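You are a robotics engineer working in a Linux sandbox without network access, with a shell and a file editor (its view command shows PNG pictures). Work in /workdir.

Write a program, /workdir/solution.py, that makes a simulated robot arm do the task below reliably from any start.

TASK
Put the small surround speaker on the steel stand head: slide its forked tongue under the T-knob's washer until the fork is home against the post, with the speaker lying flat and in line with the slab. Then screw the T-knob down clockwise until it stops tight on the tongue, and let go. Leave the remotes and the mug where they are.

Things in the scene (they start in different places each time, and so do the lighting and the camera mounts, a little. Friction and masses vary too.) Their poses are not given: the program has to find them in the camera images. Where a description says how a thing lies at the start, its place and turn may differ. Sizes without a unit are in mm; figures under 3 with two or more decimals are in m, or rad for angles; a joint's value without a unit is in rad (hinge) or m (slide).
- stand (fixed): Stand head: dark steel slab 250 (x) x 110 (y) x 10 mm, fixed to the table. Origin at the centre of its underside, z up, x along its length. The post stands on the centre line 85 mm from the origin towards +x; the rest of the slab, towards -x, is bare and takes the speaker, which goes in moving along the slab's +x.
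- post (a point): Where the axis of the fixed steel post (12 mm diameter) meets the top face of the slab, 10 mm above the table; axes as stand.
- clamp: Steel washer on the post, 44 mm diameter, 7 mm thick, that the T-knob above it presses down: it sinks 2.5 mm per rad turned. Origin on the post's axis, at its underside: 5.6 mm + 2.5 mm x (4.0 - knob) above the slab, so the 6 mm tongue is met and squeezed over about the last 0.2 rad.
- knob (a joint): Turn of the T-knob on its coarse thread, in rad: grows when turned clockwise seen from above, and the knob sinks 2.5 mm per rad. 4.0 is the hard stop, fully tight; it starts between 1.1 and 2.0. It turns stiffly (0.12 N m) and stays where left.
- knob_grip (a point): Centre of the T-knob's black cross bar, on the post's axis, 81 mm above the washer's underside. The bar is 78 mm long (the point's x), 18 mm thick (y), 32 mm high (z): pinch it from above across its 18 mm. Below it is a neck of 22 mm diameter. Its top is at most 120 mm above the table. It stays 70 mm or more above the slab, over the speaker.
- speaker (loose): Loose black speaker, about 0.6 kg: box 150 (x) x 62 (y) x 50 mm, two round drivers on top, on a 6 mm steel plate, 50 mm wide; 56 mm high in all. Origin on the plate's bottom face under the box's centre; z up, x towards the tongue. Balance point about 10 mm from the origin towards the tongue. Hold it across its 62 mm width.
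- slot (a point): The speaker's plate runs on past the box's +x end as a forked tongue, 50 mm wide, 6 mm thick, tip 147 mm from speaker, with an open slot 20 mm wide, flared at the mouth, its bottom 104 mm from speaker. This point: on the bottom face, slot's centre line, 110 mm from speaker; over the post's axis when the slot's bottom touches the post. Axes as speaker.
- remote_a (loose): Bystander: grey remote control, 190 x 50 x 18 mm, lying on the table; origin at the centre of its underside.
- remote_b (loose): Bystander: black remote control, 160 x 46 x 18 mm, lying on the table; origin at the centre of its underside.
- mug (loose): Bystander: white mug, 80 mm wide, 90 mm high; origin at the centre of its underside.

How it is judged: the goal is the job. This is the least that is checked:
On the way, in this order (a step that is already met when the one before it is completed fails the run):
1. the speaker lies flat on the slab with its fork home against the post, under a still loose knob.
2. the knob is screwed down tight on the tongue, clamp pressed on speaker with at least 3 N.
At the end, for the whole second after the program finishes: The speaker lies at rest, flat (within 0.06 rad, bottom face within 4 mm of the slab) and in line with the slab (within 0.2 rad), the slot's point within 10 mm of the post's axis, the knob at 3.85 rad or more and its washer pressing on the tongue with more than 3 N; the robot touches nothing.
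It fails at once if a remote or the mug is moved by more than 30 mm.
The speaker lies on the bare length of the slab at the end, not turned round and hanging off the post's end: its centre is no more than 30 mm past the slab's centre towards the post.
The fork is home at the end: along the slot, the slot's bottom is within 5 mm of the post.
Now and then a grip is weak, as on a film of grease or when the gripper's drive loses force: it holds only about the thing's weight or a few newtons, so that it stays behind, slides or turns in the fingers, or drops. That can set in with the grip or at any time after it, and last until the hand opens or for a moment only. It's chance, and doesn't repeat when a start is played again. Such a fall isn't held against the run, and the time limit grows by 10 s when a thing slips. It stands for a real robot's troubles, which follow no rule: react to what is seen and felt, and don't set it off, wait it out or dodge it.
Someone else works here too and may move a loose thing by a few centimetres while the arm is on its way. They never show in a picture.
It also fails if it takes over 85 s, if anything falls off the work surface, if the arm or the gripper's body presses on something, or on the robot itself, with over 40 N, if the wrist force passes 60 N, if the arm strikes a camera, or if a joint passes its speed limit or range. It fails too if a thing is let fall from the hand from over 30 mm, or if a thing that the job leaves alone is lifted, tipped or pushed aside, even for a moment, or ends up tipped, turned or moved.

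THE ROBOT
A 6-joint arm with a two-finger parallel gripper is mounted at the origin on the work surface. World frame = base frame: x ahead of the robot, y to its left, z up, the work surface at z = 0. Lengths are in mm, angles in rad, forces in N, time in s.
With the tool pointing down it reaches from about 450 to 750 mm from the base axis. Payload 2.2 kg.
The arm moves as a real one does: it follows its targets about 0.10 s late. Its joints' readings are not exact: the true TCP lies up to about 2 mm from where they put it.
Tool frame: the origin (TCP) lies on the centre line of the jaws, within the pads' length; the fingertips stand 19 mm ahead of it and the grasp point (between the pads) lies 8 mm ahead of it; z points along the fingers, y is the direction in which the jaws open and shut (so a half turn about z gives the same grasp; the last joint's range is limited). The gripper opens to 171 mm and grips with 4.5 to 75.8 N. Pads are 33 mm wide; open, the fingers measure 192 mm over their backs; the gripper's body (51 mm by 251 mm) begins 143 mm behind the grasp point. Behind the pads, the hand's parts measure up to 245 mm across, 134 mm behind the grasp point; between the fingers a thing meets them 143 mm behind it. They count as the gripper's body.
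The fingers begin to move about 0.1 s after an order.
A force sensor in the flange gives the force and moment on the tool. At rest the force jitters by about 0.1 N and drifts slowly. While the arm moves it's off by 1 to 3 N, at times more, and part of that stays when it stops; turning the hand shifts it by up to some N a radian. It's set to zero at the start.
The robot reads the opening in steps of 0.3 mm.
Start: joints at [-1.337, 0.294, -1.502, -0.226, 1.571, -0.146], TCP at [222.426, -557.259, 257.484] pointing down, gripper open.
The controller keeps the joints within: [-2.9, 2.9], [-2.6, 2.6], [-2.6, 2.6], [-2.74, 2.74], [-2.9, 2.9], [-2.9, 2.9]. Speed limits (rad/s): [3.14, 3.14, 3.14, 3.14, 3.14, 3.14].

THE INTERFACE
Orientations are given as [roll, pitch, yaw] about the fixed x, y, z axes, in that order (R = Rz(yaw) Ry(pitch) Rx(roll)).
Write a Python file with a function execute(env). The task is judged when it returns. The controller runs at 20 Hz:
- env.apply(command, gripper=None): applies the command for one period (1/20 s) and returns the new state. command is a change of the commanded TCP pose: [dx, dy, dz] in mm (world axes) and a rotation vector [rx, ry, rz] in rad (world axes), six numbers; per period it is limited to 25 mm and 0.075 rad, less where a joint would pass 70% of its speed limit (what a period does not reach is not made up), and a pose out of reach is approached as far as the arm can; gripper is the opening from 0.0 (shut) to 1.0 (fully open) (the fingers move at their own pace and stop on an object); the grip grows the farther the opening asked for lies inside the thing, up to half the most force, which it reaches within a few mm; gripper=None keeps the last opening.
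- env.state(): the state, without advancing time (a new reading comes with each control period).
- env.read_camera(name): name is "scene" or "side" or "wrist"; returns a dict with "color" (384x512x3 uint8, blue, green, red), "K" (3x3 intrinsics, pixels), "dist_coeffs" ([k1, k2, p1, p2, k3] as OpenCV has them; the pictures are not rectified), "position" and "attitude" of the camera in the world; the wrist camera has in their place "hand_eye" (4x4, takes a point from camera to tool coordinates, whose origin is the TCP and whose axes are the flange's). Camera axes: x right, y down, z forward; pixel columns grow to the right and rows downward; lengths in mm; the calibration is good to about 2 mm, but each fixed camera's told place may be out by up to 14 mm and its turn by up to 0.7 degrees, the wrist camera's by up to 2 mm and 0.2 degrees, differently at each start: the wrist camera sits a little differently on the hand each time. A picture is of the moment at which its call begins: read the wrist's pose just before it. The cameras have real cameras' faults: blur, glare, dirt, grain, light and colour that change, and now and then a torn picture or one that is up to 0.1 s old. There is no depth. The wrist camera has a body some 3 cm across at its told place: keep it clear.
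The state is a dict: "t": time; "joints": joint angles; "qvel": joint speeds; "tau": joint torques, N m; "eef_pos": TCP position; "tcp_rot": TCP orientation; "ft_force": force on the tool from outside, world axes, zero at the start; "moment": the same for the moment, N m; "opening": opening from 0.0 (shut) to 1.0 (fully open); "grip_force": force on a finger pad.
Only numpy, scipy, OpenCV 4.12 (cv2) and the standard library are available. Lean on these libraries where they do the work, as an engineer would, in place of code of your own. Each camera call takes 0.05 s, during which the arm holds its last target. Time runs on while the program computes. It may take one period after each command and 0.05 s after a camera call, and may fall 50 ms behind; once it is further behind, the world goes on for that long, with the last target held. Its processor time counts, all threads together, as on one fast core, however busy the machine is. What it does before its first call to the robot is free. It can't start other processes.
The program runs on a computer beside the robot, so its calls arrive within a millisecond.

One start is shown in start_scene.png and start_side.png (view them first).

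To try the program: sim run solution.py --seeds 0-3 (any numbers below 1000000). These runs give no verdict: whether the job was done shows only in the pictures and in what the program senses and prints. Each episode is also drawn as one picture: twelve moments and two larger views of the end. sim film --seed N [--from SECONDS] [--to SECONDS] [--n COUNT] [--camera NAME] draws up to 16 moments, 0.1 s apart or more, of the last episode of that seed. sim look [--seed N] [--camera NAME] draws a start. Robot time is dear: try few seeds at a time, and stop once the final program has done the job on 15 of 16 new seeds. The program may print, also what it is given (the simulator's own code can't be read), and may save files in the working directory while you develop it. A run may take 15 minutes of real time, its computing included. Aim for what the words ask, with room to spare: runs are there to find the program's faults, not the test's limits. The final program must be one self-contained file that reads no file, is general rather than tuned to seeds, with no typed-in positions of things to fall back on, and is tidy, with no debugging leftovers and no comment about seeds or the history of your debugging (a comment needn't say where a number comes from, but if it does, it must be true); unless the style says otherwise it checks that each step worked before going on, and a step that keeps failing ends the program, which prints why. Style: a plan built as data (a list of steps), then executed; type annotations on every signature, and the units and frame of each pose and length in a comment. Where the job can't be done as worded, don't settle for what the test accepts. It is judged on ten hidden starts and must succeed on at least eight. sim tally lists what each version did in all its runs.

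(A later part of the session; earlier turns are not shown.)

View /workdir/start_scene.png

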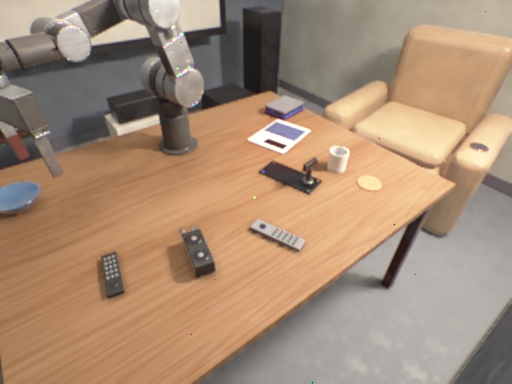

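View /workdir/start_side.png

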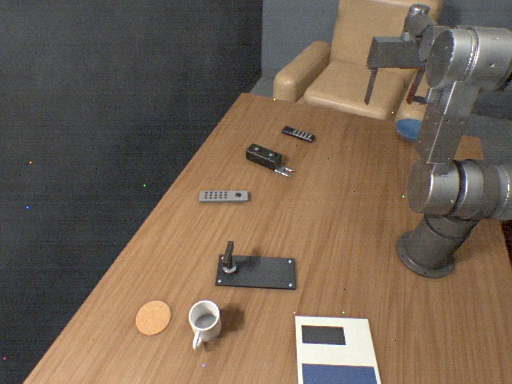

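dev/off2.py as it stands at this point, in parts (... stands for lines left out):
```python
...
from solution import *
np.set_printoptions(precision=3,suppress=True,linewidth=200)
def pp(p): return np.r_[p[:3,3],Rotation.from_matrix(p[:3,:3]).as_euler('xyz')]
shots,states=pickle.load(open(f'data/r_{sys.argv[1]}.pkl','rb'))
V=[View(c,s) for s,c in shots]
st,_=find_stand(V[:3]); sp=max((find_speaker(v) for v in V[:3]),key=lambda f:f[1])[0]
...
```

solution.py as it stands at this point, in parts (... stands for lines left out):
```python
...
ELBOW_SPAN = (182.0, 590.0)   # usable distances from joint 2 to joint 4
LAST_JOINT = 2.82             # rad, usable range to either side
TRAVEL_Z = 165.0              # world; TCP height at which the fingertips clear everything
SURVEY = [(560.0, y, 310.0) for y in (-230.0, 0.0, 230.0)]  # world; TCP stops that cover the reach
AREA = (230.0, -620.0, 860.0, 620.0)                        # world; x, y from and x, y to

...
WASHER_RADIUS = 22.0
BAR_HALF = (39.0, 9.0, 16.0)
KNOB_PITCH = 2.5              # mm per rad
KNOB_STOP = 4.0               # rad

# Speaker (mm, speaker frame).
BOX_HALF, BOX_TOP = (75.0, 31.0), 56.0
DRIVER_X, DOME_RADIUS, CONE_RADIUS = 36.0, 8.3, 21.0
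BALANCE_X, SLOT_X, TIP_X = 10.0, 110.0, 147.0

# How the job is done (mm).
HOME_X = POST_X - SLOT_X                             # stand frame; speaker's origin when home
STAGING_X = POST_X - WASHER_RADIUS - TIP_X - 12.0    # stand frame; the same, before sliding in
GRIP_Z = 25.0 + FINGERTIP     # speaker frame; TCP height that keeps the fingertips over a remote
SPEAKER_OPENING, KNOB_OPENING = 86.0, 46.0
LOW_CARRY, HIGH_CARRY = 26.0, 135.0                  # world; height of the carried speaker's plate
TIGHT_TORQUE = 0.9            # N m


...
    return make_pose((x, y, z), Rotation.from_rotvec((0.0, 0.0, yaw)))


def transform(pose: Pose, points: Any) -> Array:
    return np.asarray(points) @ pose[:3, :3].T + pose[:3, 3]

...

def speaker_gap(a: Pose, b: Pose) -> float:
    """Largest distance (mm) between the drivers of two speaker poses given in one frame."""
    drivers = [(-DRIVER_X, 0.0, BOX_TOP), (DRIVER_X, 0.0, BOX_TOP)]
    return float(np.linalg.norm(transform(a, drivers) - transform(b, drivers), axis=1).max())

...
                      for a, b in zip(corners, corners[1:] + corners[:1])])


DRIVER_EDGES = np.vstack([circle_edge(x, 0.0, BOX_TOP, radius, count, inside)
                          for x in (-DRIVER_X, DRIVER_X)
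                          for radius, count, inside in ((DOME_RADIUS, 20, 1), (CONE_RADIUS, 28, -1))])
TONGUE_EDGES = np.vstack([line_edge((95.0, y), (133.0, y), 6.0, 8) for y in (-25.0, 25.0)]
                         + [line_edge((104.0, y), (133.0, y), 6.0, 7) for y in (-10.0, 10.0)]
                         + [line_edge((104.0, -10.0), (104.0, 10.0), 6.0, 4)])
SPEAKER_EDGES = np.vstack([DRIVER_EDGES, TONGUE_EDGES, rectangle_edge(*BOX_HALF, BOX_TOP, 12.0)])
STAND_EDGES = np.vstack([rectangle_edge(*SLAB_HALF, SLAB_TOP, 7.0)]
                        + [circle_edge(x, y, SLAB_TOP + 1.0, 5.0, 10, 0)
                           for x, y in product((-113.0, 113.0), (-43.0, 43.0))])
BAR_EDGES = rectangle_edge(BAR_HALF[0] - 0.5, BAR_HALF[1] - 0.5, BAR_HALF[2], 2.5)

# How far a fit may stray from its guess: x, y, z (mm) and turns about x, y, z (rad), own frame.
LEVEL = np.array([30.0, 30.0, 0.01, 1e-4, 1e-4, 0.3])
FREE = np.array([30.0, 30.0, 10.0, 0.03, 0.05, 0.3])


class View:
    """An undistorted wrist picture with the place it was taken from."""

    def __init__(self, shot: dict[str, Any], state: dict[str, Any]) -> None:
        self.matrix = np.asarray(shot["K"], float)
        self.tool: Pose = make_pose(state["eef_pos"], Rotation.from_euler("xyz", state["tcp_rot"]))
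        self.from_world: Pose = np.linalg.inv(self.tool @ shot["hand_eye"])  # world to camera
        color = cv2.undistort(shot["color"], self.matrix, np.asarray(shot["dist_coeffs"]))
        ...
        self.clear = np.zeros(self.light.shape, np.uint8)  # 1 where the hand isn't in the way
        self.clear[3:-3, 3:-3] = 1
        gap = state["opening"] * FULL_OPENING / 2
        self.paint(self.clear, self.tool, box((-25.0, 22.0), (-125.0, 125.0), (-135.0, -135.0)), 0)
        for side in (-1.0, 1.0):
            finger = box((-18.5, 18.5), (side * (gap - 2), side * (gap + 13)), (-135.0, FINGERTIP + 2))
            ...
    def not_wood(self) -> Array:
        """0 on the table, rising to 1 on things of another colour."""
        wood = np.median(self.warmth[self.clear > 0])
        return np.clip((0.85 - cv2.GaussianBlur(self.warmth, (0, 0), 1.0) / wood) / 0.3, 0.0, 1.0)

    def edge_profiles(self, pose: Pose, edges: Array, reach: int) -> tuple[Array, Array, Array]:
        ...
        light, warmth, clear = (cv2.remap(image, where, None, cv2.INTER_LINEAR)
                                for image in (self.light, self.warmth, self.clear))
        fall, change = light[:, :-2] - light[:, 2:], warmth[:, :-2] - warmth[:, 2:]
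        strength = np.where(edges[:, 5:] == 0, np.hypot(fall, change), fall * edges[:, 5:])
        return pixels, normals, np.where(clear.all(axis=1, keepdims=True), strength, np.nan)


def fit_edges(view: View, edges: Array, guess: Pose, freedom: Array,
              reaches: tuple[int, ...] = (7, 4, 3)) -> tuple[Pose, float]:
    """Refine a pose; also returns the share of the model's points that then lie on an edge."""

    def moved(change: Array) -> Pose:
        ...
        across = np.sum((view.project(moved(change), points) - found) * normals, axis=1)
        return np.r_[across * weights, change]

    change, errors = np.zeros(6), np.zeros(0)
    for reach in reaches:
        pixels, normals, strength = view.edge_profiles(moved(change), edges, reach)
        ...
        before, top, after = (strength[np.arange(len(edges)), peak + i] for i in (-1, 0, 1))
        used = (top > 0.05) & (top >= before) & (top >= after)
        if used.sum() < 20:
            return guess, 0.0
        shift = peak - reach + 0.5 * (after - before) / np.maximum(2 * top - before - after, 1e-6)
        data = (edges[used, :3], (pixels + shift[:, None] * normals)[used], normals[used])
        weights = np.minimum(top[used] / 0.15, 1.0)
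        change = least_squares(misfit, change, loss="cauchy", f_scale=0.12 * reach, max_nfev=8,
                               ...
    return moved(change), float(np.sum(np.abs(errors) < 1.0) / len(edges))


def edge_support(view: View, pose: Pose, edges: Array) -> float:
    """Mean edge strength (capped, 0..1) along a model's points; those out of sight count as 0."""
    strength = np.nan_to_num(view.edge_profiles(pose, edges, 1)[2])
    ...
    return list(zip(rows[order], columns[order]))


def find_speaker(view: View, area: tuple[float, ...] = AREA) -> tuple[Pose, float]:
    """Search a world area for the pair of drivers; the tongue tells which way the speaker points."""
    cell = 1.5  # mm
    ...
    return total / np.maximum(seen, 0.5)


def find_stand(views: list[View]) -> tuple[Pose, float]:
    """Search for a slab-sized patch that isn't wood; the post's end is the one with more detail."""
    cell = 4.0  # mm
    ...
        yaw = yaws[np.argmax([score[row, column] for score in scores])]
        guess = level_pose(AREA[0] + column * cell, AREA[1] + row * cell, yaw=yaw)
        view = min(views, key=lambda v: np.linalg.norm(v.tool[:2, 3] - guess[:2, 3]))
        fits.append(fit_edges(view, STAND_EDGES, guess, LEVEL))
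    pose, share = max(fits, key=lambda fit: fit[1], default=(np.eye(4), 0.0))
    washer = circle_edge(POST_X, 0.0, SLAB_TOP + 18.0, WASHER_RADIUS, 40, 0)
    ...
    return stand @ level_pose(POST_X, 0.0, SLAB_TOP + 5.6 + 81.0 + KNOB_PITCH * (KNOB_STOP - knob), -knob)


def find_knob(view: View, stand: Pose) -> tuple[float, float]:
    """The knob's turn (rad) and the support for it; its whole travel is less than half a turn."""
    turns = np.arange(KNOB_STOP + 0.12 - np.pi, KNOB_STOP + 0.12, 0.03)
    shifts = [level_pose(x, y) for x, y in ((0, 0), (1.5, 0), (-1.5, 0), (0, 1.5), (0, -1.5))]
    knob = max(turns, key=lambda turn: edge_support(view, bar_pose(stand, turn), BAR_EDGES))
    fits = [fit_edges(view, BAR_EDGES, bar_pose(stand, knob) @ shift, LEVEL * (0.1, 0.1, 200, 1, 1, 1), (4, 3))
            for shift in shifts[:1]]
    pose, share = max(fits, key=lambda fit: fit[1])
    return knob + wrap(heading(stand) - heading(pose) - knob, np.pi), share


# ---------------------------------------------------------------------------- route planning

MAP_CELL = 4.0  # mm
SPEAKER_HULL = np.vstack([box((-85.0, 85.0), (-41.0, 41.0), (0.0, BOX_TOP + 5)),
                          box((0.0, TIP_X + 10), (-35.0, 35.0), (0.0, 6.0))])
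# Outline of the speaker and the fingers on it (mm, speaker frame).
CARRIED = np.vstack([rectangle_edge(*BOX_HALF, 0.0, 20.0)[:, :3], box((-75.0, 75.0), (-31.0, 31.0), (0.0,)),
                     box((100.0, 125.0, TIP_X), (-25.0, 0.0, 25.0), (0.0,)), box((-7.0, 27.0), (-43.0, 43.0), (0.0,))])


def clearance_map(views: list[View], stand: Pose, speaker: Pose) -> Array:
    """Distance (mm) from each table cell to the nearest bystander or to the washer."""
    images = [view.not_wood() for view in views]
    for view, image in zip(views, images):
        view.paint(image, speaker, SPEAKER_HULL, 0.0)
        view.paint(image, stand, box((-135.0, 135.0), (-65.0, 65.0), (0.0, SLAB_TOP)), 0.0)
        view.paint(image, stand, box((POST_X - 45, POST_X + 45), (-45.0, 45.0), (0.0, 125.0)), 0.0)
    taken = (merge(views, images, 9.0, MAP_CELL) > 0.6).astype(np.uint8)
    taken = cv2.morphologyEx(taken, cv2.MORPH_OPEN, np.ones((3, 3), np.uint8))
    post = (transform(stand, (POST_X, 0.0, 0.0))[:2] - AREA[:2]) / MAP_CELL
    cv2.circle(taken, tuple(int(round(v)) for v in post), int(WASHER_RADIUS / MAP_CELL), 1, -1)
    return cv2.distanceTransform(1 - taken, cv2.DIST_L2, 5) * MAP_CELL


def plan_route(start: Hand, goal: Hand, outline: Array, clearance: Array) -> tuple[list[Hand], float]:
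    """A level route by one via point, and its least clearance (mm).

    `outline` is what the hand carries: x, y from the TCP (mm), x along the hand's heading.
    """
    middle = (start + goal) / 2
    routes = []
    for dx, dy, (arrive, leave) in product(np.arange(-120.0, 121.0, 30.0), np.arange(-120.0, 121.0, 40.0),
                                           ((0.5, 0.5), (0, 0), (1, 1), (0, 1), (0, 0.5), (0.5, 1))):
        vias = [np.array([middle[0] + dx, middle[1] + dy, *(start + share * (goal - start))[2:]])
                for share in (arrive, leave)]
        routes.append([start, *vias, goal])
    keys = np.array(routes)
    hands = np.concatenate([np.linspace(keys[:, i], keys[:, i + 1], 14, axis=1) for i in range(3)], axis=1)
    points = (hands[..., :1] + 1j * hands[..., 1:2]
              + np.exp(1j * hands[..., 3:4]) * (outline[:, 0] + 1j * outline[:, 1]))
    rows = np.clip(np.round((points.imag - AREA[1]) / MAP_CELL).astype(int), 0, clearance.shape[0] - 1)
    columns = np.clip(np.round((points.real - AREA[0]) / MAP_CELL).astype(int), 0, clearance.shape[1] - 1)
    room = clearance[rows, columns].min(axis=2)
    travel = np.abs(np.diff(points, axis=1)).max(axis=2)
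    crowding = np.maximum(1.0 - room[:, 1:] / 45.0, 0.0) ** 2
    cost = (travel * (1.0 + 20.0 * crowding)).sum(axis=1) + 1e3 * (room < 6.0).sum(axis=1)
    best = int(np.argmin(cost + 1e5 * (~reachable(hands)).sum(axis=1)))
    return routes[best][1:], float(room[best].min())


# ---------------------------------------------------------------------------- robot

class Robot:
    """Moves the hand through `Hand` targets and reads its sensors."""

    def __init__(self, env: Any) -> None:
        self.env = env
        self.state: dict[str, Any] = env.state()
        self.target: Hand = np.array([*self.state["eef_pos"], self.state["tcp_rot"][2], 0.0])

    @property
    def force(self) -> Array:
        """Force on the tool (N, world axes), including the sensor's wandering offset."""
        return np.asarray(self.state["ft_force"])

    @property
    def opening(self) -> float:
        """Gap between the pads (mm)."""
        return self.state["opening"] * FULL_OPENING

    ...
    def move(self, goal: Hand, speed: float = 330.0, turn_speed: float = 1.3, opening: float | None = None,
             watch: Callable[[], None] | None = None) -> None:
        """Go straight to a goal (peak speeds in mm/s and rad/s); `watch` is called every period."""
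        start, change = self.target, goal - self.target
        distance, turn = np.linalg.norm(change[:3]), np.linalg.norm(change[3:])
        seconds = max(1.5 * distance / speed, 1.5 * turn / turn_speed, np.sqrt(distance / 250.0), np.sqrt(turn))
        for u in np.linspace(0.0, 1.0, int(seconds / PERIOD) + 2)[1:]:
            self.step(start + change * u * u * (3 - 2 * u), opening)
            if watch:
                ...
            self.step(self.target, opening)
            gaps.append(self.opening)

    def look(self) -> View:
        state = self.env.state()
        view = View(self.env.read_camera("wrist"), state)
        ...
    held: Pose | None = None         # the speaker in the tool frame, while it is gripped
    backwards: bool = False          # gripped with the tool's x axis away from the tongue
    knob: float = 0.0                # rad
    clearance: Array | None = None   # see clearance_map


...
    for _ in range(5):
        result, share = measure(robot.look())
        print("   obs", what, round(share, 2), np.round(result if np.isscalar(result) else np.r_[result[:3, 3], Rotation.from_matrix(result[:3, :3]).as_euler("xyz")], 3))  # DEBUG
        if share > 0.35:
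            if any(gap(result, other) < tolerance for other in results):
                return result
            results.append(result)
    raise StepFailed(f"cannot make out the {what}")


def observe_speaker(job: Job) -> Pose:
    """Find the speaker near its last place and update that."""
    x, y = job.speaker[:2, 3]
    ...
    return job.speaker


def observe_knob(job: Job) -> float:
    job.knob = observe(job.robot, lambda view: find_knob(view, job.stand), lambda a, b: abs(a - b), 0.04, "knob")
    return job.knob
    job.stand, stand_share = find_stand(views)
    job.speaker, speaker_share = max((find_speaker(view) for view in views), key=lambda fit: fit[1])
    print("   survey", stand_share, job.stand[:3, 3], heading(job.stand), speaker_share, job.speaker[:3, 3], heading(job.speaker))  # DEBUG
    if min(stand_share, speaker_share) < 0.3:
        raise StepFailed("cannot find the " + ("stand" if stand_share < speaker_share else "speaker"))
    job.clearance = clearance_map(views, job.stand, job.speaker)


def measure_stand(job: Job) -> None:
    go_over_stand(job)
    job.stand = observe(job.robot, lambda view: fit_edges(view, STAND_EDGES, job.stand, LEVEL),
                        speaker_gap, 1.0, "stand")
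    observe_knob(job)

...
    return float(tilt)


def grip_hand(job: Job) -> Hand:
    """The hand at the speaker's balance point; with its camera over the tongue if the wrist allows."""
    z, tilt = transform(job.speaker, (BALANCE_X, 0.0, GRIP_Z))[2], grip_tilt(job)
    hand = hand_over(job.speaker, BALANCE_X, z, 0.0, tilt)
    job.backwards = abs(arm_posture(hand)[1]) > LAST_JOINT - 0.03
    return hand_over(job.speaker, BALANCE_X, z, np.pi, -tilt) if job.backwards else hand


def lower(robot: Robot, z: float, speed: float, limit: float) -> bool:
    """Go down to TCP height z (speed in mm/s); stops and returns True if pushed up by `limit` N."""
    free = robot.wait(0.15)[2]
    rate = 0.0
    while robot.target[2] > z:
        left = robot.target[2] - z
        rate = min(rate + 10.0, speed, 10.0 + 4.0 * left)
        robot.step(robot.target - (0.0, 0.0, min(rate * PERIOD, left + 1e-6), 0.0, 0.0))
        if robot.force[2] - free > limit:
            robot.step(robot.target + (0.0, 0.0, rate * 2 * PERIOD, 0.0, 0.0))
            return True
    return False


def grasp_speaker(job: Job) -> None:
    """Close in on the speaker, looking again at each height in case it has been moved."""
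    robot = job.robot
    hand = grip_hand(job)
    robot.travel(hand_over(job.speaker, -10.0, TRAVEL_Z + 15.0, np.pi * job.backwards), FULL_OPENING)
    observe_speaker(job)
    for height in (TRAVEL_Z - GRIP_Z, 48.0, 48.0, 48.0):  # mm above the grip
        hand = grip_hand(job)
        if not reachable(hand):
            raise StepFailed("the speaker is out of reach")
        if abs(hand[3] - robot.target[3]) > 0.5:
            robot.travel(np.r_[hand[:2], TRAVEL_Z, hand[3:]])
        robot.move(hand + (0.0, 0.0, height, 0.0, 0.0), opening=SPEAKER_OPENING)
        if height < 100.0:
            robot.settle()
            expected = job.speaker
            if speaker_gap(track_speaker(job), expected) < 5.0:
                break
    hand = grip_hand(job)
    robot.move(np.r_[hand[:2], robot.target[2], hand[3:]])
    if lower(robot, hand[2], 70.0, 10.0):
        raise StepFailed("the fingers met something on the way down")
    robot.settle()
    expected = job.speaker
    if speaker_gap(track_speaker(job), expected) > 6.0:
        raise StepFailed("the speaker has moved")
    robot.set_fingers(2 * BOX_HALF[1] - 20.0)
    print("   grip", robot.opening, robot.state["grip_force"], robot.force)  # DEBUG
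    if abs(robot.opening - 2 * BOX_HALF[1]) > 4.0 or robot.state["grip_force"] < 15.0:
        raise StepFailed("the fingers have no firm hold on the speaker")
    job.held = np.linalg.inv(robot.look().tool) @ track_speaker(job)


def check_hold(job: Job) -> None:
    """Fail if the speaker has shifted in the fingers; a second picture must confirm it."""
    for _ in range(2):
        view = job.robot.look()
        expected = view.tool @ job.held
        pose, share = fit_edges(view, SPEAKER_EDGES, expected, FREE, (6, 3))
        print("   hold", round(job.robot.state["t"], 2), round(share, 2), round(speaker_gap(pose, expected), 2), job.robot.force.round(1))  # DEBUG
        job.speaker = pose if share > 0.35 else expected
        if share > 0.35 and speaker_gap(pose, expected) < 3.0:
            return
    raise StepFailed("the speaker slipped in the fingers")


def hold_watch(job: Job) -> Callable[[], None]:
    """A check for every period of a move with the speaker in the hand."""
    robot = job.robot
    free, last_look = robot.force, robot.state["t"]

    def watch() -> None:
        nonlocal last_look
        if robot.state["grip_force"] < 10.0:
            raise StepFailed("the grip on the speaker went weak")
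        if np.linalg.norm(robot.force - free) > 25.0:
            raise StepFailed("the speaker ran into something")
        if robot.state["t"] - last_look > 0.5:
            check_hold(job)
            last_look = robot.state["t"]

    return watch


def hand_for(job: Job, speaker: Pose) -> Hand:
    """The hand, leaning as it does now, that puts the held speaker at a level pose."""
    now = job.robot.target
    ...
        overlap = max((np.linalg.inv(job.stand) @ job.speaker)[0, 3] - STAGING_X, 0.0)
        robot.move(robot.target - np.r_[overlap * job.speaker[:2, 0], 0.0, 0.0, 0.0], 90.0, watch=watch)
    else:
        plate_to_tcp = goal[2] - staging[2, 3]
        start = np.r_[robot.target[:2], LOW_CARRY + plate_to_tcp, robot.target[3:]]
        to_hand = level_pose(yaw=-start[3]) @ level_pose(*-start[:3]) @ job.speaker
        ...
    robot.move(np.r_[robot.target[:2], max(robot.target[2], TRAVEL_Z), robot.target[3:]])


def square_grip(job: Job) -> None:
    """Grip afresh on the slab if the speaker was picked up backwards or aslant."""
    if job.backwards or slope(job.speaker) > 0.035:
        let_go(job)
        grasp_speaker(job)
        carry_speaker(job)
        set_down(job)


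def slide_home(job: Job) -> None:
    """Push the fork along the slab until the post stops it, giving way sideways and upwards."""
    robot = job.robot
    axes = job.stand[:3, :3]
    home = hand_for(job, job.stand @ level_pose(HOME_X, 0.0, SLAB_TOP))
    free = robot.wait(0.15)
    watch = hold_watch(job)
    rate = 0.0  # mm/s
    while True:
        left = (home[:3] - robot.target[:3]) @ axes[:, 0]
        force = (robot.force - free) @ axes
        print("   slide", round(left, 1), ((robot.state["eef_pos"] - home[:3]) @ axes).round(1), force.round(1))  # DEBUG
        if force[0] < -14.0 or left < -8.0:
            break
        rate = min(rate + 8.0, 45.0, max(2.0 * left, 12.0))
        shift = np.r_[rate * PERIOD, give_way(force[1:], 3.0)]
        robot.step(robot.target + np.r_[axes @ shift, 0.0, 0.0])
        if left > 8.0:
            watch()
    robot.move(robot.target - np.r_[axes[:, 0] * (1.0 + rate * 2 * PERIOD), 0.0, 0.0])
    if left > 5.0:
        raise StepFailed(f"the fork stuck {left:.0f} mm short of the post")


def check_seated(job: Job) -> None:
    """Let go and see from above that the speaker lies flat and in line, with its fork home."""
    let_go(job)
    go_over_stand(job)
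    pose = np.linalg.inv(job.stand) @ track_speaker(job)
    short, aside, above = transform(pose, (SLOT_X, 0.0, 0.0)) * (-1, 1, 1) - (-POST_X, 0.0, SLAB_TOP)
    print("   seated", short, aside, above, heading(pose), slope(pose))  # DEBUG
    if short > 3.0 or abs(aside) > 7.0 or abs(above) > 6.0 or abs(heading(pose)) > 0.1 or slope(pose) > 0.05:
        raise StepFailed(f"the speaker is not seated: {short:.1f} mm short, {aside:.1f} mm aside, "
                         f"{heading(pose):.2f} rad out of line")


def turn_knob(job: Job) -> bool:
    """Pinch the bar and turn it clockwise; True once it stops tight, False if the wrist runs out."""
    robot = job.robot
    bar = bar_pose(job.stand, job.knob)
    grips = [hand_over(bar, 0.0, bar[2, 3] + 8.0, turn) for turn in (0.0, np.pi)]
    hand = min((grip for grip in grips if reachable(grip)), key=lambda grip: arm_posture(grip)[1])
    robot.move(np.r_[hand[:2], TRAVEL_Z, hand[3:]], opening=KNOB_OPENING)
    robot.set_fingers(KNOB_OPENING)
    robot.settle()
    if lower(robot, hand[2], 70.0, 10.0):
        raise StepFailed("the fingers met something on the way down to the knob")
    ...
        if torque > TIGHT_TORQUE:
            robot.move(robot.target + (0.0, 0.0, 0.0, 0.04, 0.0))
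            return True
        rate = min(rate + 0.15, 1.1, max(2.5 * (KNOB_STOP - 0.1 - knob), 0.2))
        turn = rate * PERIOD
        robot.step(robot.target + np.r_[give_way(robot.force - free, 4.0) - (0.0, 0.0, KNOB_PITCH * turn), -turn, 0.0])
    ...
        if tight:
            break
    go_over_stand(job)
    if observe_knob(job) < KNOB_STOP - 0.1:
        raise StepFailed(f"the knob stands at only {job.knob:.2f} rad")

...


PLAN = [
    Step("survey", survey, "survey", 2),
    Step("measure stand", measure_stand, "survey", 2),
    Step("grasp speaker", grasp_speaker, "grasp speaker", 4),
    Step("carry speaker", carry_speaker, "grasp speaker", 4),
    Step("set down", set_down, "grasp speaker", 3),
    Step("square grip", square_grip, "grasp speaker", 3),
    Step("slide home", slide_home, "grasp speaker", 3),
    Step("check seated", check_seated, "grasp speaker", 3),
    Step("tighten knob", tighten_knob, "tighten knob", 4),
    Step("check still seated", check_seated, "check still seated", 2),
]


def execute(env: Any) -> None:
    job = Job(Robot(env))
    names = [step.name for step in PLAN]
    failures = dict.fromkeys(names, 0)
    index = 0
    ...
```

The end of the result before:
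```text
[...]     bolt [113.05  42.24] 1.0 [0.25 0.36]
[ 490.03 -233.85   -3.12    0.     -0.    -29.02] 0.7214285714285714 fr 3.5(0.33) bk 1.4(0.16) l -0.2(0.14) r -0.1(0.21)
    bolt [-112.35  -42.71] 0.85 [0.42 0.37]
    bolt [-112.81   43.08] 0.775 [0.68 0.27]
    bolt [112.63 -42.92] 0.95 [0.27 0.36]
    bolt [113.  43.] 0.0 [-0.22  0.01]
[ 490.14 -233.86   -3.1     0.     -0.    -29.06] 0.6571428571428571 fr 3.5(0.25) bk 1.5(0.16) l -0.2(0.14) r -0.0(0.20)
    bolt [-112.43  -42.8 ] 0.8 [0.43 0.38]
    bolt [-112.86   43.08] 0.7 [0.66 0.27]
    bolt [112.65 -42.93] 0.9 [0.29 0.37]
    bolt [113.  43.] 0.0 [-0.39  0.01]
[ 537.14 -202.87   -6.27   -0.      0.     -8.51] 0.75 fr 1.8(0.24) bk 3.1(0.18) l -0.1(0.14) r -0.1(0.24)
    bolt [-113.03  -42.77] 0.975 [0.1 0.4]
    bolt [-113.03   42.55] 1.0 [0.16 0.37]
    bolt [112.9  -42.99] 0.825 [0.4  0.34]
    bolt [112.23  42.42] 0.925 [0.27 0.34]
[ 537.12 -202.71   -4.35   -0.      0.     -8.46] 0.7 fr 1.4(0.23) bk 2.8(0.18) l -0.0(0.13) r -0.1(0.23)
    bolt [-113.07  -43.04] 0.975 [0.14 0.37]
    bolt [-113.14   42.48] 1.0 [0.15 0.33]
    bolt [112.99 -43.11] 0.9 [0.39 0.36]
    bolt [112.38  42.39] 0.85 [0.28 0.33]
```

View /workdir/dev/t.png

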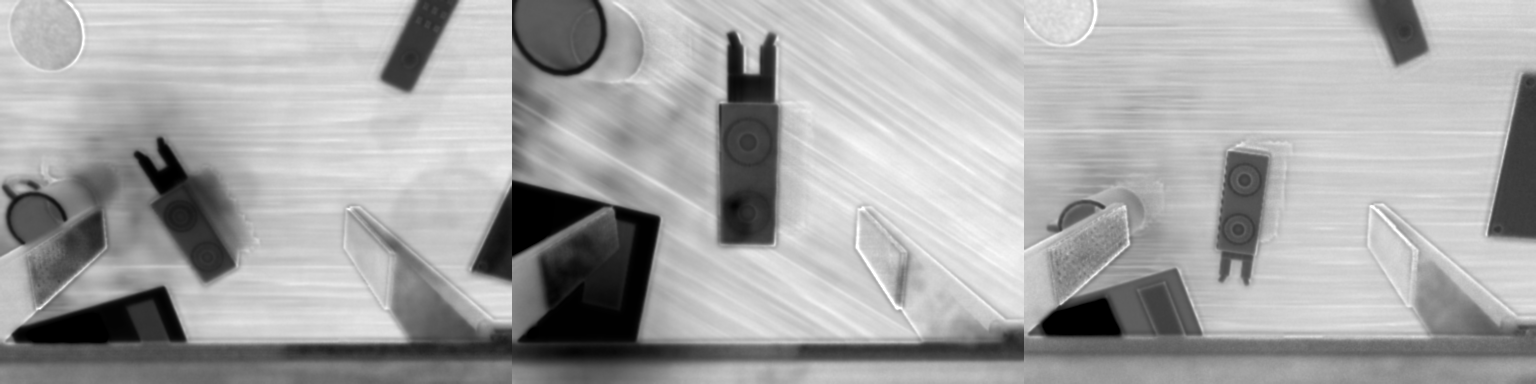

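```bash
cd /workdir; cat > dev/ed1.py <<'E'
s=open('solution.py').read()
def rep(a,b):
    global s
    assert s.count(a)==1,(s.count(a),a)
    s=s.replace(a,b)
def between(a,b,new):
    global s
    i=s.index(a);j=s.index(b,i);s=s[:i]+new+s[j:]
rep("[(560.0, y, 310.0) for y in (-230.0, 0.0, 230.0)]","[(530.0, y, 360.0) for y in (-290.0, 0.0, 290.0)]")
rep("KNOB_STOP = 4.0               # rad\n","KNOB_STOP = 4.0               # rad\nKNOB_CONTACT = 3.84           # rad, where the washer meets the tongue\n")
rep("DRIVER_X, DOME_RADIUS, CONE_RADIUS = 36.0, 8.3, 21.0","DRIVER_X, DRIVER_Z, DOME_RADIUS, CONE_RADIUS = 36.0, 60.0, 8.3, 21.0")
rep("# How the job is done (mm).","# Mug (mm).\nMUG_RADIUS, MUG_HEIGHT, MUG_HANDLE_RADIUS = 40.0, 90.0, 72.0\n\n# How the job is done (mm).")
rep("26.0, 135.0 ","38.0, 135.0 ")
rep("(-DRIVER_X, 0.0, BOX_TOP), (DRIVER_X, 0.0, BOX_TOP)","(-DRIVER_X, 0.0, DRIVER_Z), (DRIVER_X, 0.0, DRIVER_Z)")
between("DRIVER_EDGES =","TONGUE_EDGES =",'''DOME_EDGES = [circle_edge(x, 0.0, DRIVER_Z, DOME_RADIUS, 32, 1) for x in (-DRIVER_X, DRIVER_X)]
DRIVER_EDGES = np.vstack(DOME_EDGES + [circle_edge(x, 0.0, DRIVER_Z, CONE_RADIUS - 0.3, 16, -1)
                                       for x in (-DRIVER_X, DRIVER_X)])
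''')
between("SPEAKER_EDGES =","BAR_EDGES =",'''SPEAKER_EDGES = np.vstack([DRIVER_EDGES, TONGUE_EDGES])
STAND_EDGES = np.vstack([rectangle_edge(SLAB_HALF[0] - 0.5, SLAB_HALF[1] - 0.5, SLAB_TOP, 7.0)]
                        + [circle_edge(x, y, SLAB_TOP + 1.5, 5.2, 16, 0)  # the bolt heads
                           for x, y in product((-112.0, 112.0), (-42.0, 42.0))])
''')
rep("FREE = np.array","UPRIGHT = np.array([30.0, 30.0, 20.0, 1e-4, 1e-4, 0.3])\nFREE = np.array")
rep("[30.0, 30.0, 10.0, 0.03, 0.05, 0.3]","[30.0, 30.0, 20.0, 0.03, 0.05, 0.3]")
rep("(-25.0, 22.0), (-125.0","(-25.0, 18.5), (-125.0")
rep("(0.85 - cv2","(0.75 - cv2")
rep("np.hypot(fall, change)","np.hypot(fall, 1.5 * change)")
rep('''reaches: tuple[int, ...] = (7, 4, 3)) -> tuple[Pose, float]:
    """Refine a pose; also returns the share of the model's points that then lie on an edge."""''','''reaches: tuple[int, ...] = (7, 4, 3)) -> Pose:
    """Refine a pose, in rounds that each look for the edges within a reach (px)."""''')
rep("change, errors = np.zeros(6), np.zeros(0)","change = np.zeros(6)")
rep("            return guess, 0.0\n","            break\n")
between("        data = (edges[used","def edge_support",'''        found = pixels + shift[:, None] * normals
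        change = least_squares(misfit, change, loss="cauchy", f_scale=0.12 * reach, max_nfev=8, xtol=1e-3, ftol=1e-3,
                               args=(edges[used, :3], found[used], normals[used], np.minimum(top[used] / 0.15, 1.0))).x
    return moved(change)


def agreement(view: View, pose: Pose, edges: Array) -> float:
    """The share of a model's points that lie on an edge, out of those in sight (at least half)."""
    strength = view.edge_profiles(pose, edges, 3)[2]
    strength = strength[~np.isnan(strength[:, 0])]
    on_edge = (np.abs(strength.argmax(axis=1) - 3) <= 1) & (strength.max(axis=1) > 0.08)
    return float(on_edge.sum() / max(len(strength), len(edges) / 2))


def speaker_agreement(view: View, pose: Pose) -> float:
    return min(agreement(view, pose, dome) for dome in DOME_EDGES)


''')
between("def find_speaker","def merge",'''def find_speaker(view: View, area: tuple[float, ...] = AREA, facing: float | None = None) -> tuple[Pose, float]:
    """Search a world area for the pair of drivers; returns the pose and its agreement.

    Which way the speaker points is told by the tongue, unless its rough heading `facing` is known.
    """
    cell = 1.5  # mm
    radius = np.hypot(*np.mgrid[-11:12, -11:12]) * cell
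    dome = np.clip((DOME_RADIUS - radius) / 2 + 0.5, 0.0, 1.0).astype(np.float32)
    picture = cv2.copyMakeBorder(view.top_down(view.light, DRIVER_Z, cell, area), *[11] * 4, cv2.BORDER_REPLICATE)
    score = cv2.matchTemplate(picture, dome, cv2.TM_CCOEFF_NORMED) * view.top_down(view.clear, DRIVER_Z, cell, area)
    spots = [(np.array([area[0] + c * cell, area[1] + r * cell]), score[r, c]) for r, c in peaks(score, 15, 16)]
    pairs = [(min(sa, sb), a, b) for i, (a, sa) in enumerate(spots) for b, sb in spots[:i]
             if abs(np.linalg.norm(a - b) - 2 * DRIVER_X) < 8.0 and min(sa, sb) > 0.5]
    poses = [fit_edges(view, DRIVER_EDGES, level_pose(*(a + b) / 2, yaw=np.arctan2(*(a - b)[::-1])), UPRIGHT, (5, 3))
             for _, a, b in sorted(pairs, key=lambda pair: -pair[0])[:3]]
    if not poses:
        return np.eye(4), 0.0
    pose = max(poses, key=lambda p: speaker_agreement(view, p) + agreement(view, p, DRIVER_EDGES))
    pose = max((pose, pose @ level_pose(yaw=np.pi)),
               key=lambda p: edge_support(view, p, TONGUE_EDGES) if facing is None else np.cos(heading(p) - facing))
    pose = fit_edges(view, SPEAKER_EDGES, pose, FREE, (4, 3))
    return pose, speaker_agreement(view, pose)


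''')
rep("        fits.append(fit_edges(view, STAND_EDGES, guess, LEVEL))","        fits.append(fit_stand(view, guess))")
rep("def find_stand(",'''def fit_stand(view: View, guess: Pose) -> tuple[Pose, float]:
    pose = fit_edges(view, STAND_EDGES, guess, LEVEL)
    return pose, agreement(view, pose, STAND_EDGES)


def find_stand(''')
between("def find_knob","# ---------------------------------------------------------------------------- robot",'''def find_knob(view: View, stand: Pose) -> tuple[float, float]:
    """The knob's turn (rad) and its agreement; the bar tells it, as it travels less than half a turn."""
    turns = np.arange(KNOB_STOP + 0.1 - np.pi, KNOB_STOP + 0.1, 0.03)
    knob = max(turns, key=lambda turn: edge_support(view, bar_pose(stand, turn), BAR_EDGES))
    pose = fit_edges(view, BAR_EDGES, bar_pose(stand, knob), np.array([3.0, 3.0, 2.0, 1e-4, 1e-4, 0.3]), (4, 3))
    return knob + wrap(heading(stand) - heading(pose) - knob, np.pi), agreement(view, pose, BAR_EDGES)


# ---------------------------------------------------------------------------- route planning

MAP_CELL = 4.0  # mm
# Outline of the speaker and of the fingers on it (mm, speaker frame).
CARRIED = np.vstack([rectangle_edge(*BOX_HALF, BOX_TOP, 20.0)[:, :3],
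                     box((-BOX_HALF[0], BOX_HALF[0]), (-BOX_HALF[1], BOX_HALF[1]), (BOX_TOP,)),
                     box((BALANCE_X - 17.0, BALANCE_X + 17.0), (-43.0, 43.0), (BOX_TOP,)),
                     box((100.0, 125.0, TIP_X), (-25.0, 0.0, 25.0), (0.0,))])


@dataclass(frozen=True)
class Obstacles:
    """What the carried speaker must keep away from; places are x + iy in the world (mm)."""
    clearance: Array      # distance (mm) from each MAP_CELL of AREA to anything lying on the table
    post: complex
    mug: complex | None   # None if it could not be made out


def find_obstacles(views: list[View], stand: Pose, speaker: Pose) -> Obstacles:
    """Whatever is not wood, stand or speaker; the mug is the round patch at its rim's height."""
    images = [view.not_wood() for view in views]
    for view, image in zip(views, images):
        view.paint(image, speaker, box((-85.0, 85.0), (-41.0, 41.0), (0.0, DRIVER_Z)), 0.0)
        view.paint(image, speaker, box((0.0, TIP_X + 10), (-35.0, 35.0), (0.0, 6.0)), 0.0)
        view.paint(image, stand, box((-135.0, 135.0), (-65.0, 65.0), (0.0, SLAB_TOP)), 0.0)
        view.paint(image, stand, box((POST_X - 45, POST_X + 45), (-45.0, 45.0), (0.0, 125.0)), 0.0)
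    taken = (merge(views, images, 9.0, MAP_CELL) > 0.6).astype(np.uint8)
    taken = cv2.morphologyEx(taken, cv2.MORPH_OPEN, np.ones((3, 3), np.uint8))
    radius = np.hypot(*np.mgrid[-15:16, -15:16]) * MAP_CELL - MUG_RADIUS
    rim, around = (radius > -7.0) & (radius < 0.0), (radius > 4.0) & (radius < 16.0)
    score = cv2.filter2D(merge(views, images, MUG_HEIGHT, MAP_CELL), -1, rim / rim.sum() - around / around.sum())
    _, best, _, (column, row) = cv2.minMaxLoc(score)
    print("   mug", best, AREA[0] + column * MAP_CELL, AREA[1] + row * MAP_CELL)  # DEBUG
    return Obstacles(cv2.distanceTransform(1 - taken, cv2.DIST_L2, 5) * MAP_CELL,
                     complex(*transform(stand, (POST_X, 0.0, 0.0))[:2]),
                     complex(AREA[0] + column * MAP_CELL, AREA[1] + row * MAP_CELL) if best > 0.5 else None)


def plan_route(start: Hand, goal: Hand, outline: Array, obstacles: Obstacles) -> tuple[list[Hand], bool]:
    """The roomiest level route by one via point, and whether it keeps clear of the tall things.

    `outline` is CARRIED seen from the TCP (mm; x along the hand's heading, z up).
    """
    middle = (start + goal) / 2
    routes = []
    for dx, dy, shares in product(np.arange(-120.0, 121.0, 30.0), np.arange(-120.0, 121.0, 40.0),
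                                  ((0.5, 0.5), (0, 0), (1, 1), (0, 1), (0, 0.5), (0.5, 1))):
        vias = [np.array([middle[0] + dx, middle[1] + dy, *(start + share * (goal - start))[2:]]) for share in shares]
        routes.append([start, *vias, goal])
    keys = np.array(routes)
    hands = np.concatenate([np.linspace(keys[:, i], keys[:, i + 1], 14, axis=1) for i in range(3)], axis=1)
    points = (hands[..., :1] + 1j * hands[..., 1:2]
              + np.exp(1j * hands[..., 3:4]) * (outline[:, 0] + 1j * outline[:, 1]))
    rows = np.clip(np.round((points.imag - AREA[1]) / MAP_CELL).astype(int), 0, obstacles.clearance.shape[0] - 1)
    columns = np.clip(np.round((points.real - AREA[0]) / MAP_CELL).astype(int), 0, obstacles.clearance.shape[1] - 1)
    tall = np.abs(points - obstacles.post) - np.where(CARRIED[:, 2] > 0, BAR_HALF[0] + 2.0, WASHER_RADIUS)
    if obstacles.mug is not None:
        tall = np.minimum(tall, np.abs(points - obstacles.mug) - MUG_HANDLE_RADIUS)
    tall = tall.min(axis=2)
    room = np.minimum(tall, obstacles.clearance[rows, columns].min(axis=2))
    clear = tall.min(axis=1) > min(6.0, tall[0, 0] - 1.0)
    travel = np.abs(np.diff(points, axis=1)).max(axis=2)
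    cost = (travel * (1.0 + 20.0 * np.maximum(1.0 - room[:, 1:] / 45.0, 0.0) ** 2)).sum(axis=1)
    best = int(np.argmin(cost + 1e4 * ~clear + 1e5 * (~reachable(hands)).sum(axis=1)))
    print("   room", room[best].min(), tall[best].min(), reachable(hands[best]).all())  # DEBUG
    return routes[best][1:], bool(clear[best]) and obstacles.mug is not None


''')
rep('''        start, change = self.target, goal - self.target
''','''        start, change = self.target, goal - self.target
        if not change.any():
            return
''')
rep('''    def look(self)''','''    def lower(self, z: float, speed: float, limit: float) -> bool:
        """Go down to TCP height z (speed in mm/s); stops and returns True if pushed up by `limit` N."""
        free = self.wait(0.15)[2]
        rate = 0.0  # mm/s
        while self.target[2] > z:
            left = self.target[2] - z
            rate = min(rate + speed / 6, speed, 10.0 + 4.0 * left)
            self.step(self.target - (0.0, 0.0, min(rate * PERIOD, left + 1e-6), 0.0, 0.0))
            if self.force[2] - free > limit:
                self.step(self.target + (0.0, 0.0, rate * 2 * PERIOD, 0.0, 0.0))
                return True
        return False

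    def look(self)''')
between("def lower(robot","def grasp_speaker","")
rep('''    @property
    def opening(''','''    @property
    def tool(self) -> Pose:
        return tool_pose(self.state)

    @property
    def opening(''')
rep('make_pose(state["eef_pos"], Rotation.from_euler("xyz", state["tcp_rot"]))','tool_pose(state)')
rep("def transform(",'''def tool_pose(state: dict[str, Any]) -> Pose:
    return make_pose(state["eef_pos"], Rotation.from_euler("xyz", state["tcp_rot"]))


def transform(''')
rep("    clearance: Array | None = None   # see clearance_map","    obstacles: Obstacles | None = None")
rep("        if share > 0.35:\n            if any","        if share > SURE:\n            if any")
rep("class View:","SURE = 0.5  # the least agreement at which a fit is believed\n\n\nclass View:")
rep("0.05, 0.3])\n\n\nSURE","0.05, 0.3])\n\nSURE")
between("def observe_speaker","def observe_knob",'''def around_speaker(job: Job, reach: float) -> tuple[float, ...]:
    """The world area within a reach (mm) of where the speaker was last seen."""
    x, y = job.speaker[:2, 3]
    return (x - reach, y - reach, x + reach, y + reach)


def track_speaker(job: Job) -> Pose:
    """Update the speaker's pose from close by, where its tongue may be out of sight."""
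    area, facing = around_speaker(job, 120.0), heading(job.speaker)
    job.speaker = observe(job.robot, lambda view: find_speaker(view, area, facing), speaker_gap, 2.0, "speaker")
    return job.speaker


''')
rep("min(stand_share, speaker_share) < 0.3","min(stand_share, speaker_share) < SURE")
rep("job.clearance = clearance_map(","job.obstacles = find_obstacles(")
rep('''lambda view: fit_edges(view, STAND_EDGES, job.stand, LEVEL),
                        speaker_gap''','''lambda view: fit_stand(view, job.stand), speaker_gap''')
between("def grip_hand","def hand_for",'''def grip_hand(job: Job) -> Hand:
    """The hand at the speaker's balance point, leaning towards the tongue."""
    z, tilt = transform(job.speaker, (BALANCE_X, 0.0, GRIP_Z))[2], grip_tilt(job)
    return hand_over(job.speaker, BALANCE_X, z, *((np.pi, -tilt) if job.backwards else (0.0, tilt)))


def choose_grip_side(job: Job) -> None:
    """Keep the camera over the tongue unless the last joint can't turn that far."""
    last_joint = arm_posture(hand_over(job.speaker, BALANCE_X, GRIP_Z, 0.0, grip_tilt(job)))[1]
    job.backwards = bool(abs(last_joint) > LAST_JOINT - 0.06)


def locate_speaker(job: Job) -> None:
    """See the whole speaker from above its last known place, from higher up if need be."""
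    facing = heading(job.speaker) if lies_on_slab(job) else None  # the knob may hide the tongue
    choose_grip_side(job)
    for z, reach in ((TRAVEL_Z + 15.0, 170.0), (SURVEY[0][2], 350.0)):
        job.robot.travel(hand_over(job.speaker, -10.0, z, np.pi * job.backwards), FULL_OPENING)
        area = around_speaker(job, reach)
        if find_speaker(job.robot.look(), area)[1] > SURE:
            break
    job.speaker = observe(job.robot, lambda view: find_speaker(view, area, facing), speaker_gap, 3.0, "speaker")


def grasp_speaker(job: Job) -> None:
    """Close in on the speaker, looking again on the way in case it has been moved."""
    robot = job.robot
    choose_grip_side(job)
    for _ in range(3):
        hand, expected = grip_hand(job), job.speaker
        if not reachable(hand):
            raise StepFailed("the speaker is out of reach")
        robot.move(np.r_[hand[:2], robot.target[2], hand[3:]], opening=SPEAKER_OPENING)
        robot.move(hand + (0.0, 0.0, 50.0, 0.0, 0.0), opening=SPEAKER_OPENING)
        robot.settle(2.0)
        if speaker_gap(track_speaker(job), expected) < 6.0:
            break
    hand, expected = grip_hand(job), job.speaker
    robot.move(np.r_[hand[:2], robot.target[2], hand[3:]])
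    if robot.lower(hand[2], 70.0, 10.0):
        raise StepFailed("the fingers met something on the way down")
    robot.settle()
    if speaker_gap(track_speaker(job), expected) > 6.0:
        raise StepFailed("the speaker has moved")
    robot.set_fingers(2 * BOX_HALF[1] - 12.0)
    print("   grip", robot.opening, robot.state["grip_force"], robot.force)  # DEBUG
    if abs(robot.opening - 2 * BOX_HALF[1]) > 4.0 or robot.state["grip_force"] < FIRM_GRIP:
        raise StepFailed("the fingers have no firm hold on the speaker")
    job.held = np.linalg.inv(robot.tool) @ track_speaker(job)


def check_hold(job: Job) -> None:
    """Fail if the speaker has shifted in the fingers; a second picture must confirm it."""
    for _ in range(2):
        view = job.robot.look()
        job.speaker = view.tool @ job.held
        pose = fit_edges(view, SPEAKER_EDGES, job.speaker, FREE, (6, 3))
        print("   hold", round(job.robot.state["t"], 2), round(speaker_agreement(view, pose), 2), round(speaker_gap(pose, job.speaker), 2), job.robot.force.round(1))  # DEBUG
        if speaker_agreement(view, pose) > SURE and speaker_gap(pose, job.speaker) < 2.5:
            return
    raise StepFailed("the speaker slipped in the fingers")


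def hold_watch(job: Job) -> Callable[[], None]:
    """A check for every period of a move with the speaker in the hand."""
    robot = job.robot
    free, last_look = robot.force, robot.state["t"]

    def watch() -> None:
        nonlocal last_look
        if robot.state["grip_force"] < FIRM_GRIP:
            raise StepFailed("the grip on the speaker gave way")
        if np.linalg.norm(robot.force - free) > 30.0:
            raise StepFailed("the speaker ran into something")
        if robot.state["t"] - last_look > 0.4:
            check_hold(job)
            last_look = robot.state["t"]

    return watch


''')
rep("TIGHT_TORQUE =","FIRM_GRIP = 15.0              # N\nTIGHT_TORQUE =")
between("        plate_to_tcp =","def square_grip",'''        rise = np.array([0.0, 0.0, LOW_CARRY - transform(job.speaker, (BALANCE_X, 0.0, 0.0))[2], 0.0, 0.0])
        start = robot.target + rise
        outline = transform(level_pose(yaw=-start[3]) @ level_pose(*-start[:3]) @ job.speaker, CARRIED)
        route, clear = plan_route(start, np.r_[goal[:2], start[2], goal[3:]], outline, job.obstacles)
        print("   route", np.round([start, *route], 2).tolist(), clear)  # DEBUG
        extra = np.array([0.0, 0.0, 0.0 if clear else HIGH_CARRY - LOW_CARRY, 0.0, 0.0])
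        robot.move(start + extra, 120.0, watch=watch)
        check_hold(job)
        for hand in route:
            robot.move(hand + extra, 220.0, 1.2, watch=watch)
    robot.move(goal, 90.0, watch=watch)
    robot.settle()
    check_hold(job)


def set_down(job: Job) -> None:
    """Lower the speaker until it touches the slab."""
    if not job.robot.lower(job.robot.target[2] - 13.0, 10.0, 4.0):
        raise StepFailed("the speaker did not meet the slab")
    print("   down", job.robot.wait(0.15), job.robot.state["eef_pos"], job.robot.target)  # DEBUG
    check_hold(job)


def let_go(job: Job) -> None:
    """Put down what is still held, open the fingers and rise."""
    robot = job.robot
    if job.held is not None:
        robot.wait(0.2)
        job.speaker, job.held = robot.tool @ job.held, None
        if robot.opening > 2 * BOX_HALF[1] - 4.0:
            robot.lower(GRIP_Z - 3.0, 14.0, 4.0)
        job.speaker = robot.tool @ np.linalg.inv(robot.tool) @ job.speaker
    if robot.opening < SPEAKER_OPENING - 5.0:
        robot.set_fingers(min(robot.opening + 26.0, SPEAKER_OPENING))
    robot.move(np.r_[robot.target[:2], max(robot.target[2], TRAVEL_Z), robot.target[3:]])


''')
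rep('''        job.speaker, job.held = robot.tool @ job.held, None
''','')
rep('''        job.speaker = robot.tool @ np.linalg.inv(robot.tool) @ job.speaker
''','''        job.speaker, job.held = robot.tool @ job.held, None
''')
rep('''        let_go(job)
        grasp_speaker(job)''','''        let_go(job)
        locate_speaker(job)
        grasp_speaker(job)''')
between("def slide_home","def turn_knob",'''def slide_home(job: Job) -> None:
    """Skim the fork over the slab until the post stops it, giving way sideways and upwards."""
    robot = job.robot
    axes = job.stand[:3, :3]
    home = hand_for(job, job.stand @ level_pose(HOME_X, 0.0, SLAB_TOP))
    robot.step(robot.target + (0.0, 0.0, 1.3, 0.0, 0.0))
    free = robot.wait(0.3)
    rate = 0.0  # mm/s
    while True:
        left = (home[:3] - robot.state["eef_pos"]) @ axes[:, 0]
        force = (robot.force - free) @ axes
        print("   slide", round(left, 1), ((robot.state["eef_pos"] - home[:3]) @ axes).round(1), force.round(1))  # DEBUG
        if force[0] < (-7.0 if left < 4.0 else -11.0) or left < -6.0:
            break
        rate = min(rate + 4.0, 20.0, max(2.5 * left - 5.0, 6.0))
        robot.step(robot.target + np.r_[axes @ np.r_[rate * PERIOD, give_way(force[1:], 3.0)], 0.0, 0.0])
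    robot.step(robot.target - np.r_[axes[:, 0] * (0.5 + rate * 2 * PERIOD), 0.0, 0.0])
    if left > 5.0:
        raise StepFailed(f"the fork stuck {left:.0f} mm short of the post")


def check_seated(job: Job) -> None:
    """Let go and see from above that the speaker lies on the slab and in line, with its fork home."""
    let_go(job)
    go_over_stand(job)

    def measure(view: View) -> tuple[Pose, float]:
        pose, _ = find_speaker(view, around_speaker(job, 150.0), heading(job.speaker))
        pose = fit_edges(view, DRIVER_EDGES, level_pose(*pose[:3, 3], heading(pose)), UPRIGHT)
        return pose, speaker_agreement(view, pose)

    job.speaker = observe(job.robot, measure, speaker_gap, 2.0, "speaker")
    pose = np.linalg.inv(job.stand) @ job.speaker
    along, aside, above = transform(pose, (SLOT_X, 0.0, 0.0)) - (POST_X, 0.0, SLAB_TOP)
    print("   seated", along, aside, above, heading(pose))  # DEBUG
    if abs(along) > 3.0 or abs(aside) > 7.0 or abs(above) > 7.0 or abs(heading(pose)) > 0.1:
        raise StepFailed(f"the speaker is not seated: its slot is ({along:.1f}, {aside:.1f}, {above:.1f}) mm "
                         f"from the post and it is {heading(pose):.2f} rad out of line")


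''')
rep("if lower(robot, hand[2], 70.0, 10.0)","if robot.lower(hand[2], 70.0, 10.0)")
rep("max(2.5 * (KNOB_STOP - 0.1 - knob), 0.2)","max(3.0 * (KNOB_CONTACT + 0.1 - knob), 0.25)")
rep("observe_knob(job) < KNOB_STOP - 0.1","observe_knob(job) < KNOB_CONTACT + 0.005")
between("PLAN = [","def execute",'''PLAN = [
    Step("survey", survey, "survey", 2),
    Step("measure stand", measure_stand, "survey", 2),
    Step("locate speaker", locate_speaker, "survey", 2),
    Step("grasp speaker", grasp_speaker, "locate speaker", 4),
    Step("carry speaker", carry_speaker, "locate speaker", 4),
    Step("set down", set_down, "locate speaker", 3),
    Step("square grip", square_grip, "locate speaker", 3),
    Step("slide home", slide_home, "locate speaker", 3),
    Step("check seated", check_seated, "locate speaker", 3),
    Step("tighten knob", tighten_knob, "tighten knob", 3),
    Step("check still seated", check_seated, "check still seated", 2),
]


''')
open('solution.py','w').write(s)
E
python3 dev/ed1.py
cat > dev/off2.py <<'E'
import sys; sys.path.insert(0,'/workdir')
import pickle,glob,time,numpy as np,cv2
from solution import *
np.set_printoptions(precision=3,suppress=True,linewidth=200)
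def pp(p): return np.r_[p[:3,3],Rotation.from_matrix(p[:3,:3]).as_euler('xyz')]
shots,states=pickle.load(open(f'data/r_{sys.argv[1]}.pkl','rb'))
V=[View(c,s) for s,c in shots]
st,q=find_stand(V[:3]); sp,q2=max((find_speaker(v) for v in V[:3]),key=lambda f:f[1]);print(pp(st),q,pp(sp),q2)
ob=find_obstacles(V[:3],st,sp);cl=ob.clearance
st,q=fit_stand(V[3],st);print(pp(st),q,find_knob(V[3],st))
idx=[int(a) for a in sys.argv[2:]]
for i in idx:
    t=time.time();p,q=find_speaker(V[i]);print(i,pp(p),q,[round(edge_support(V[i],p@level_pose(yaw=a),TONGUE_EDGES),2) for a in(0,np.pi)],time.time()-t)
ims=[shots[i][1]['color'] for i in [0,1,2]+idx]
ims.append(cv2.resize(cv2.cvtColor(np.clip(cl.T[::-1,::-1]*3,0,255).astype('u1'),cv2.COLOR_GRAY2BGR),(512,384)))
while len(ims)%3: ims.append(ims[0]*0)
cv2.imwrite('dev/t.png',np.vstack([np.hstack(ims[i:i+3]) for i in range(0,len(ims),3)]))
print([(i,round(s['t'],1)) for i,(s,c) in enumerate(shots)])
for c,g,s in states:
    if np.linalg.norm(s['ft_force'])>22: print(round(s['t'],2),s['ft_force'],s['eef_pos'],c)
E
python3 dev/off2.py 97cce0c9 3 7 9 11 14 27 30 32 36
```

```text
[ 489.307 -234.393   -0.      -0.      -0.      -0.291] 0.9451219512195121 [465.137 296.572   1.929  -0.002  -0.018   0.525] 1.0
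   mug 0.5401676297187805 366.0 360.0
[ 490.258 -234.321   -0.      -0.      -0.      -0.293] 0.8841463414634146 (np.float64(1.9497420007556896), 0.8611111111111112)
3 [ 413.75  -148.25     0.       0.       0.      -0.064] 0.0 [0.08, 0.02] 0.009156465530395508
7 [464.708 294.329   1.085  -0.006  -0.008   0.53 ] 1.0 [1.0, 0.06] 0.023854494094848633
9 [464.959 294.323   1.274  -0.006  -0.008   0.529] 1.0 [0.97, 0.17] 0.01994490623474121
11 [465.06  294.168   1.255  -0.006  -0.006   0.53 ] 1.0 [0.78, 0.0] 0.023161649703979492
14 [465.019 294.338   1.247  -0.005  -0.007   0.529] 1.0 [0.81, 0.0] 0.019858360290527344
27 [ 398.107 -207.489   11.632    0.001   -0.01    -0.288] 1.0 [1.0, 0.0] 0.020180702209472656
30 [ 435.272 -218.835   11.528    0.005   -0.009   -0.289] 1.0 [0.89, 0.0] 0.016839981079101562
32 [ 465.565 -227.026   10.144    0.009    0.005   -0.286] 1.0 [0.38, 0.07] 0.020960569381713867
36 [ 467.309 -227.927   12.419    0.005   -0.018   -0.288] 1.0 [0.6, 0.08] 0.023061752319335938
[(0, 2.8), (1, 4.2), (2, 5.6), (3, 8.4), (4, 8.5), (5, 8.5), (6, 8.6), (7, 11.3), (8, 11.4), (9, 13.0), (10, 13.0), (11, 14.7), (12, 14.7), (13, 15.2), (14, 15.3), (15, 15.3), (16, 15.9), (17, 16.5), (18, 17.1), (19, 17.7), (20, 18.3), (21, 18.9), (22, 19.5), (23, 20.1), (24, 20.7), (25, 21.3), (26, 21.9), (27, 22.4), (28, 22.9), (29, 23.7), (30, 24.3), (31, 24.9), (32, 28.0), (33, 28.1), (34, 28.5), (35, 28.5), (36, 38.1), (37, 38.2), (38, 38.9), (39, 39.0), (40, 49.3), (41, 49.4), (42, 50.1), (43, 50.2), (44, 60.5), (45, 60.6), (46, 61.3), (47, 61.4), (48, 71.7), (49, 71.8)]
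25.92 [-18.837   3.762  16.691] [ 475.597 -231.071   58.149] [ 0.575 -0.17   0.015  0.     0.     0.   ]
25.97 [-25.443   6.51   24.631] [ 475.707 -231.162   58.142] [-1.055  0.311 -0.     0.     0.     0.   ]
26.02 [-24.705   6.086  24.003] [ 475.673 -231.166   58.08 ] [-1.055  0.311 -0.     0.     0.     0.   ]
26.32 [-17.848   2.35   17.651] [ 475.564 -231.028   58.132] [ 0.   0.  -1.5  0.   0.   0. ]
26.37 [-32.731  10.281  42.115] [ 475.703 -231.153   58.07 ] [0. 0. 3. 0. 0. 0.]
26.42 [-25.683   6.39   31.52 ] [ 475.746 -231.176   58.126] [0. 0. 0. 0. 0. 0.]
```

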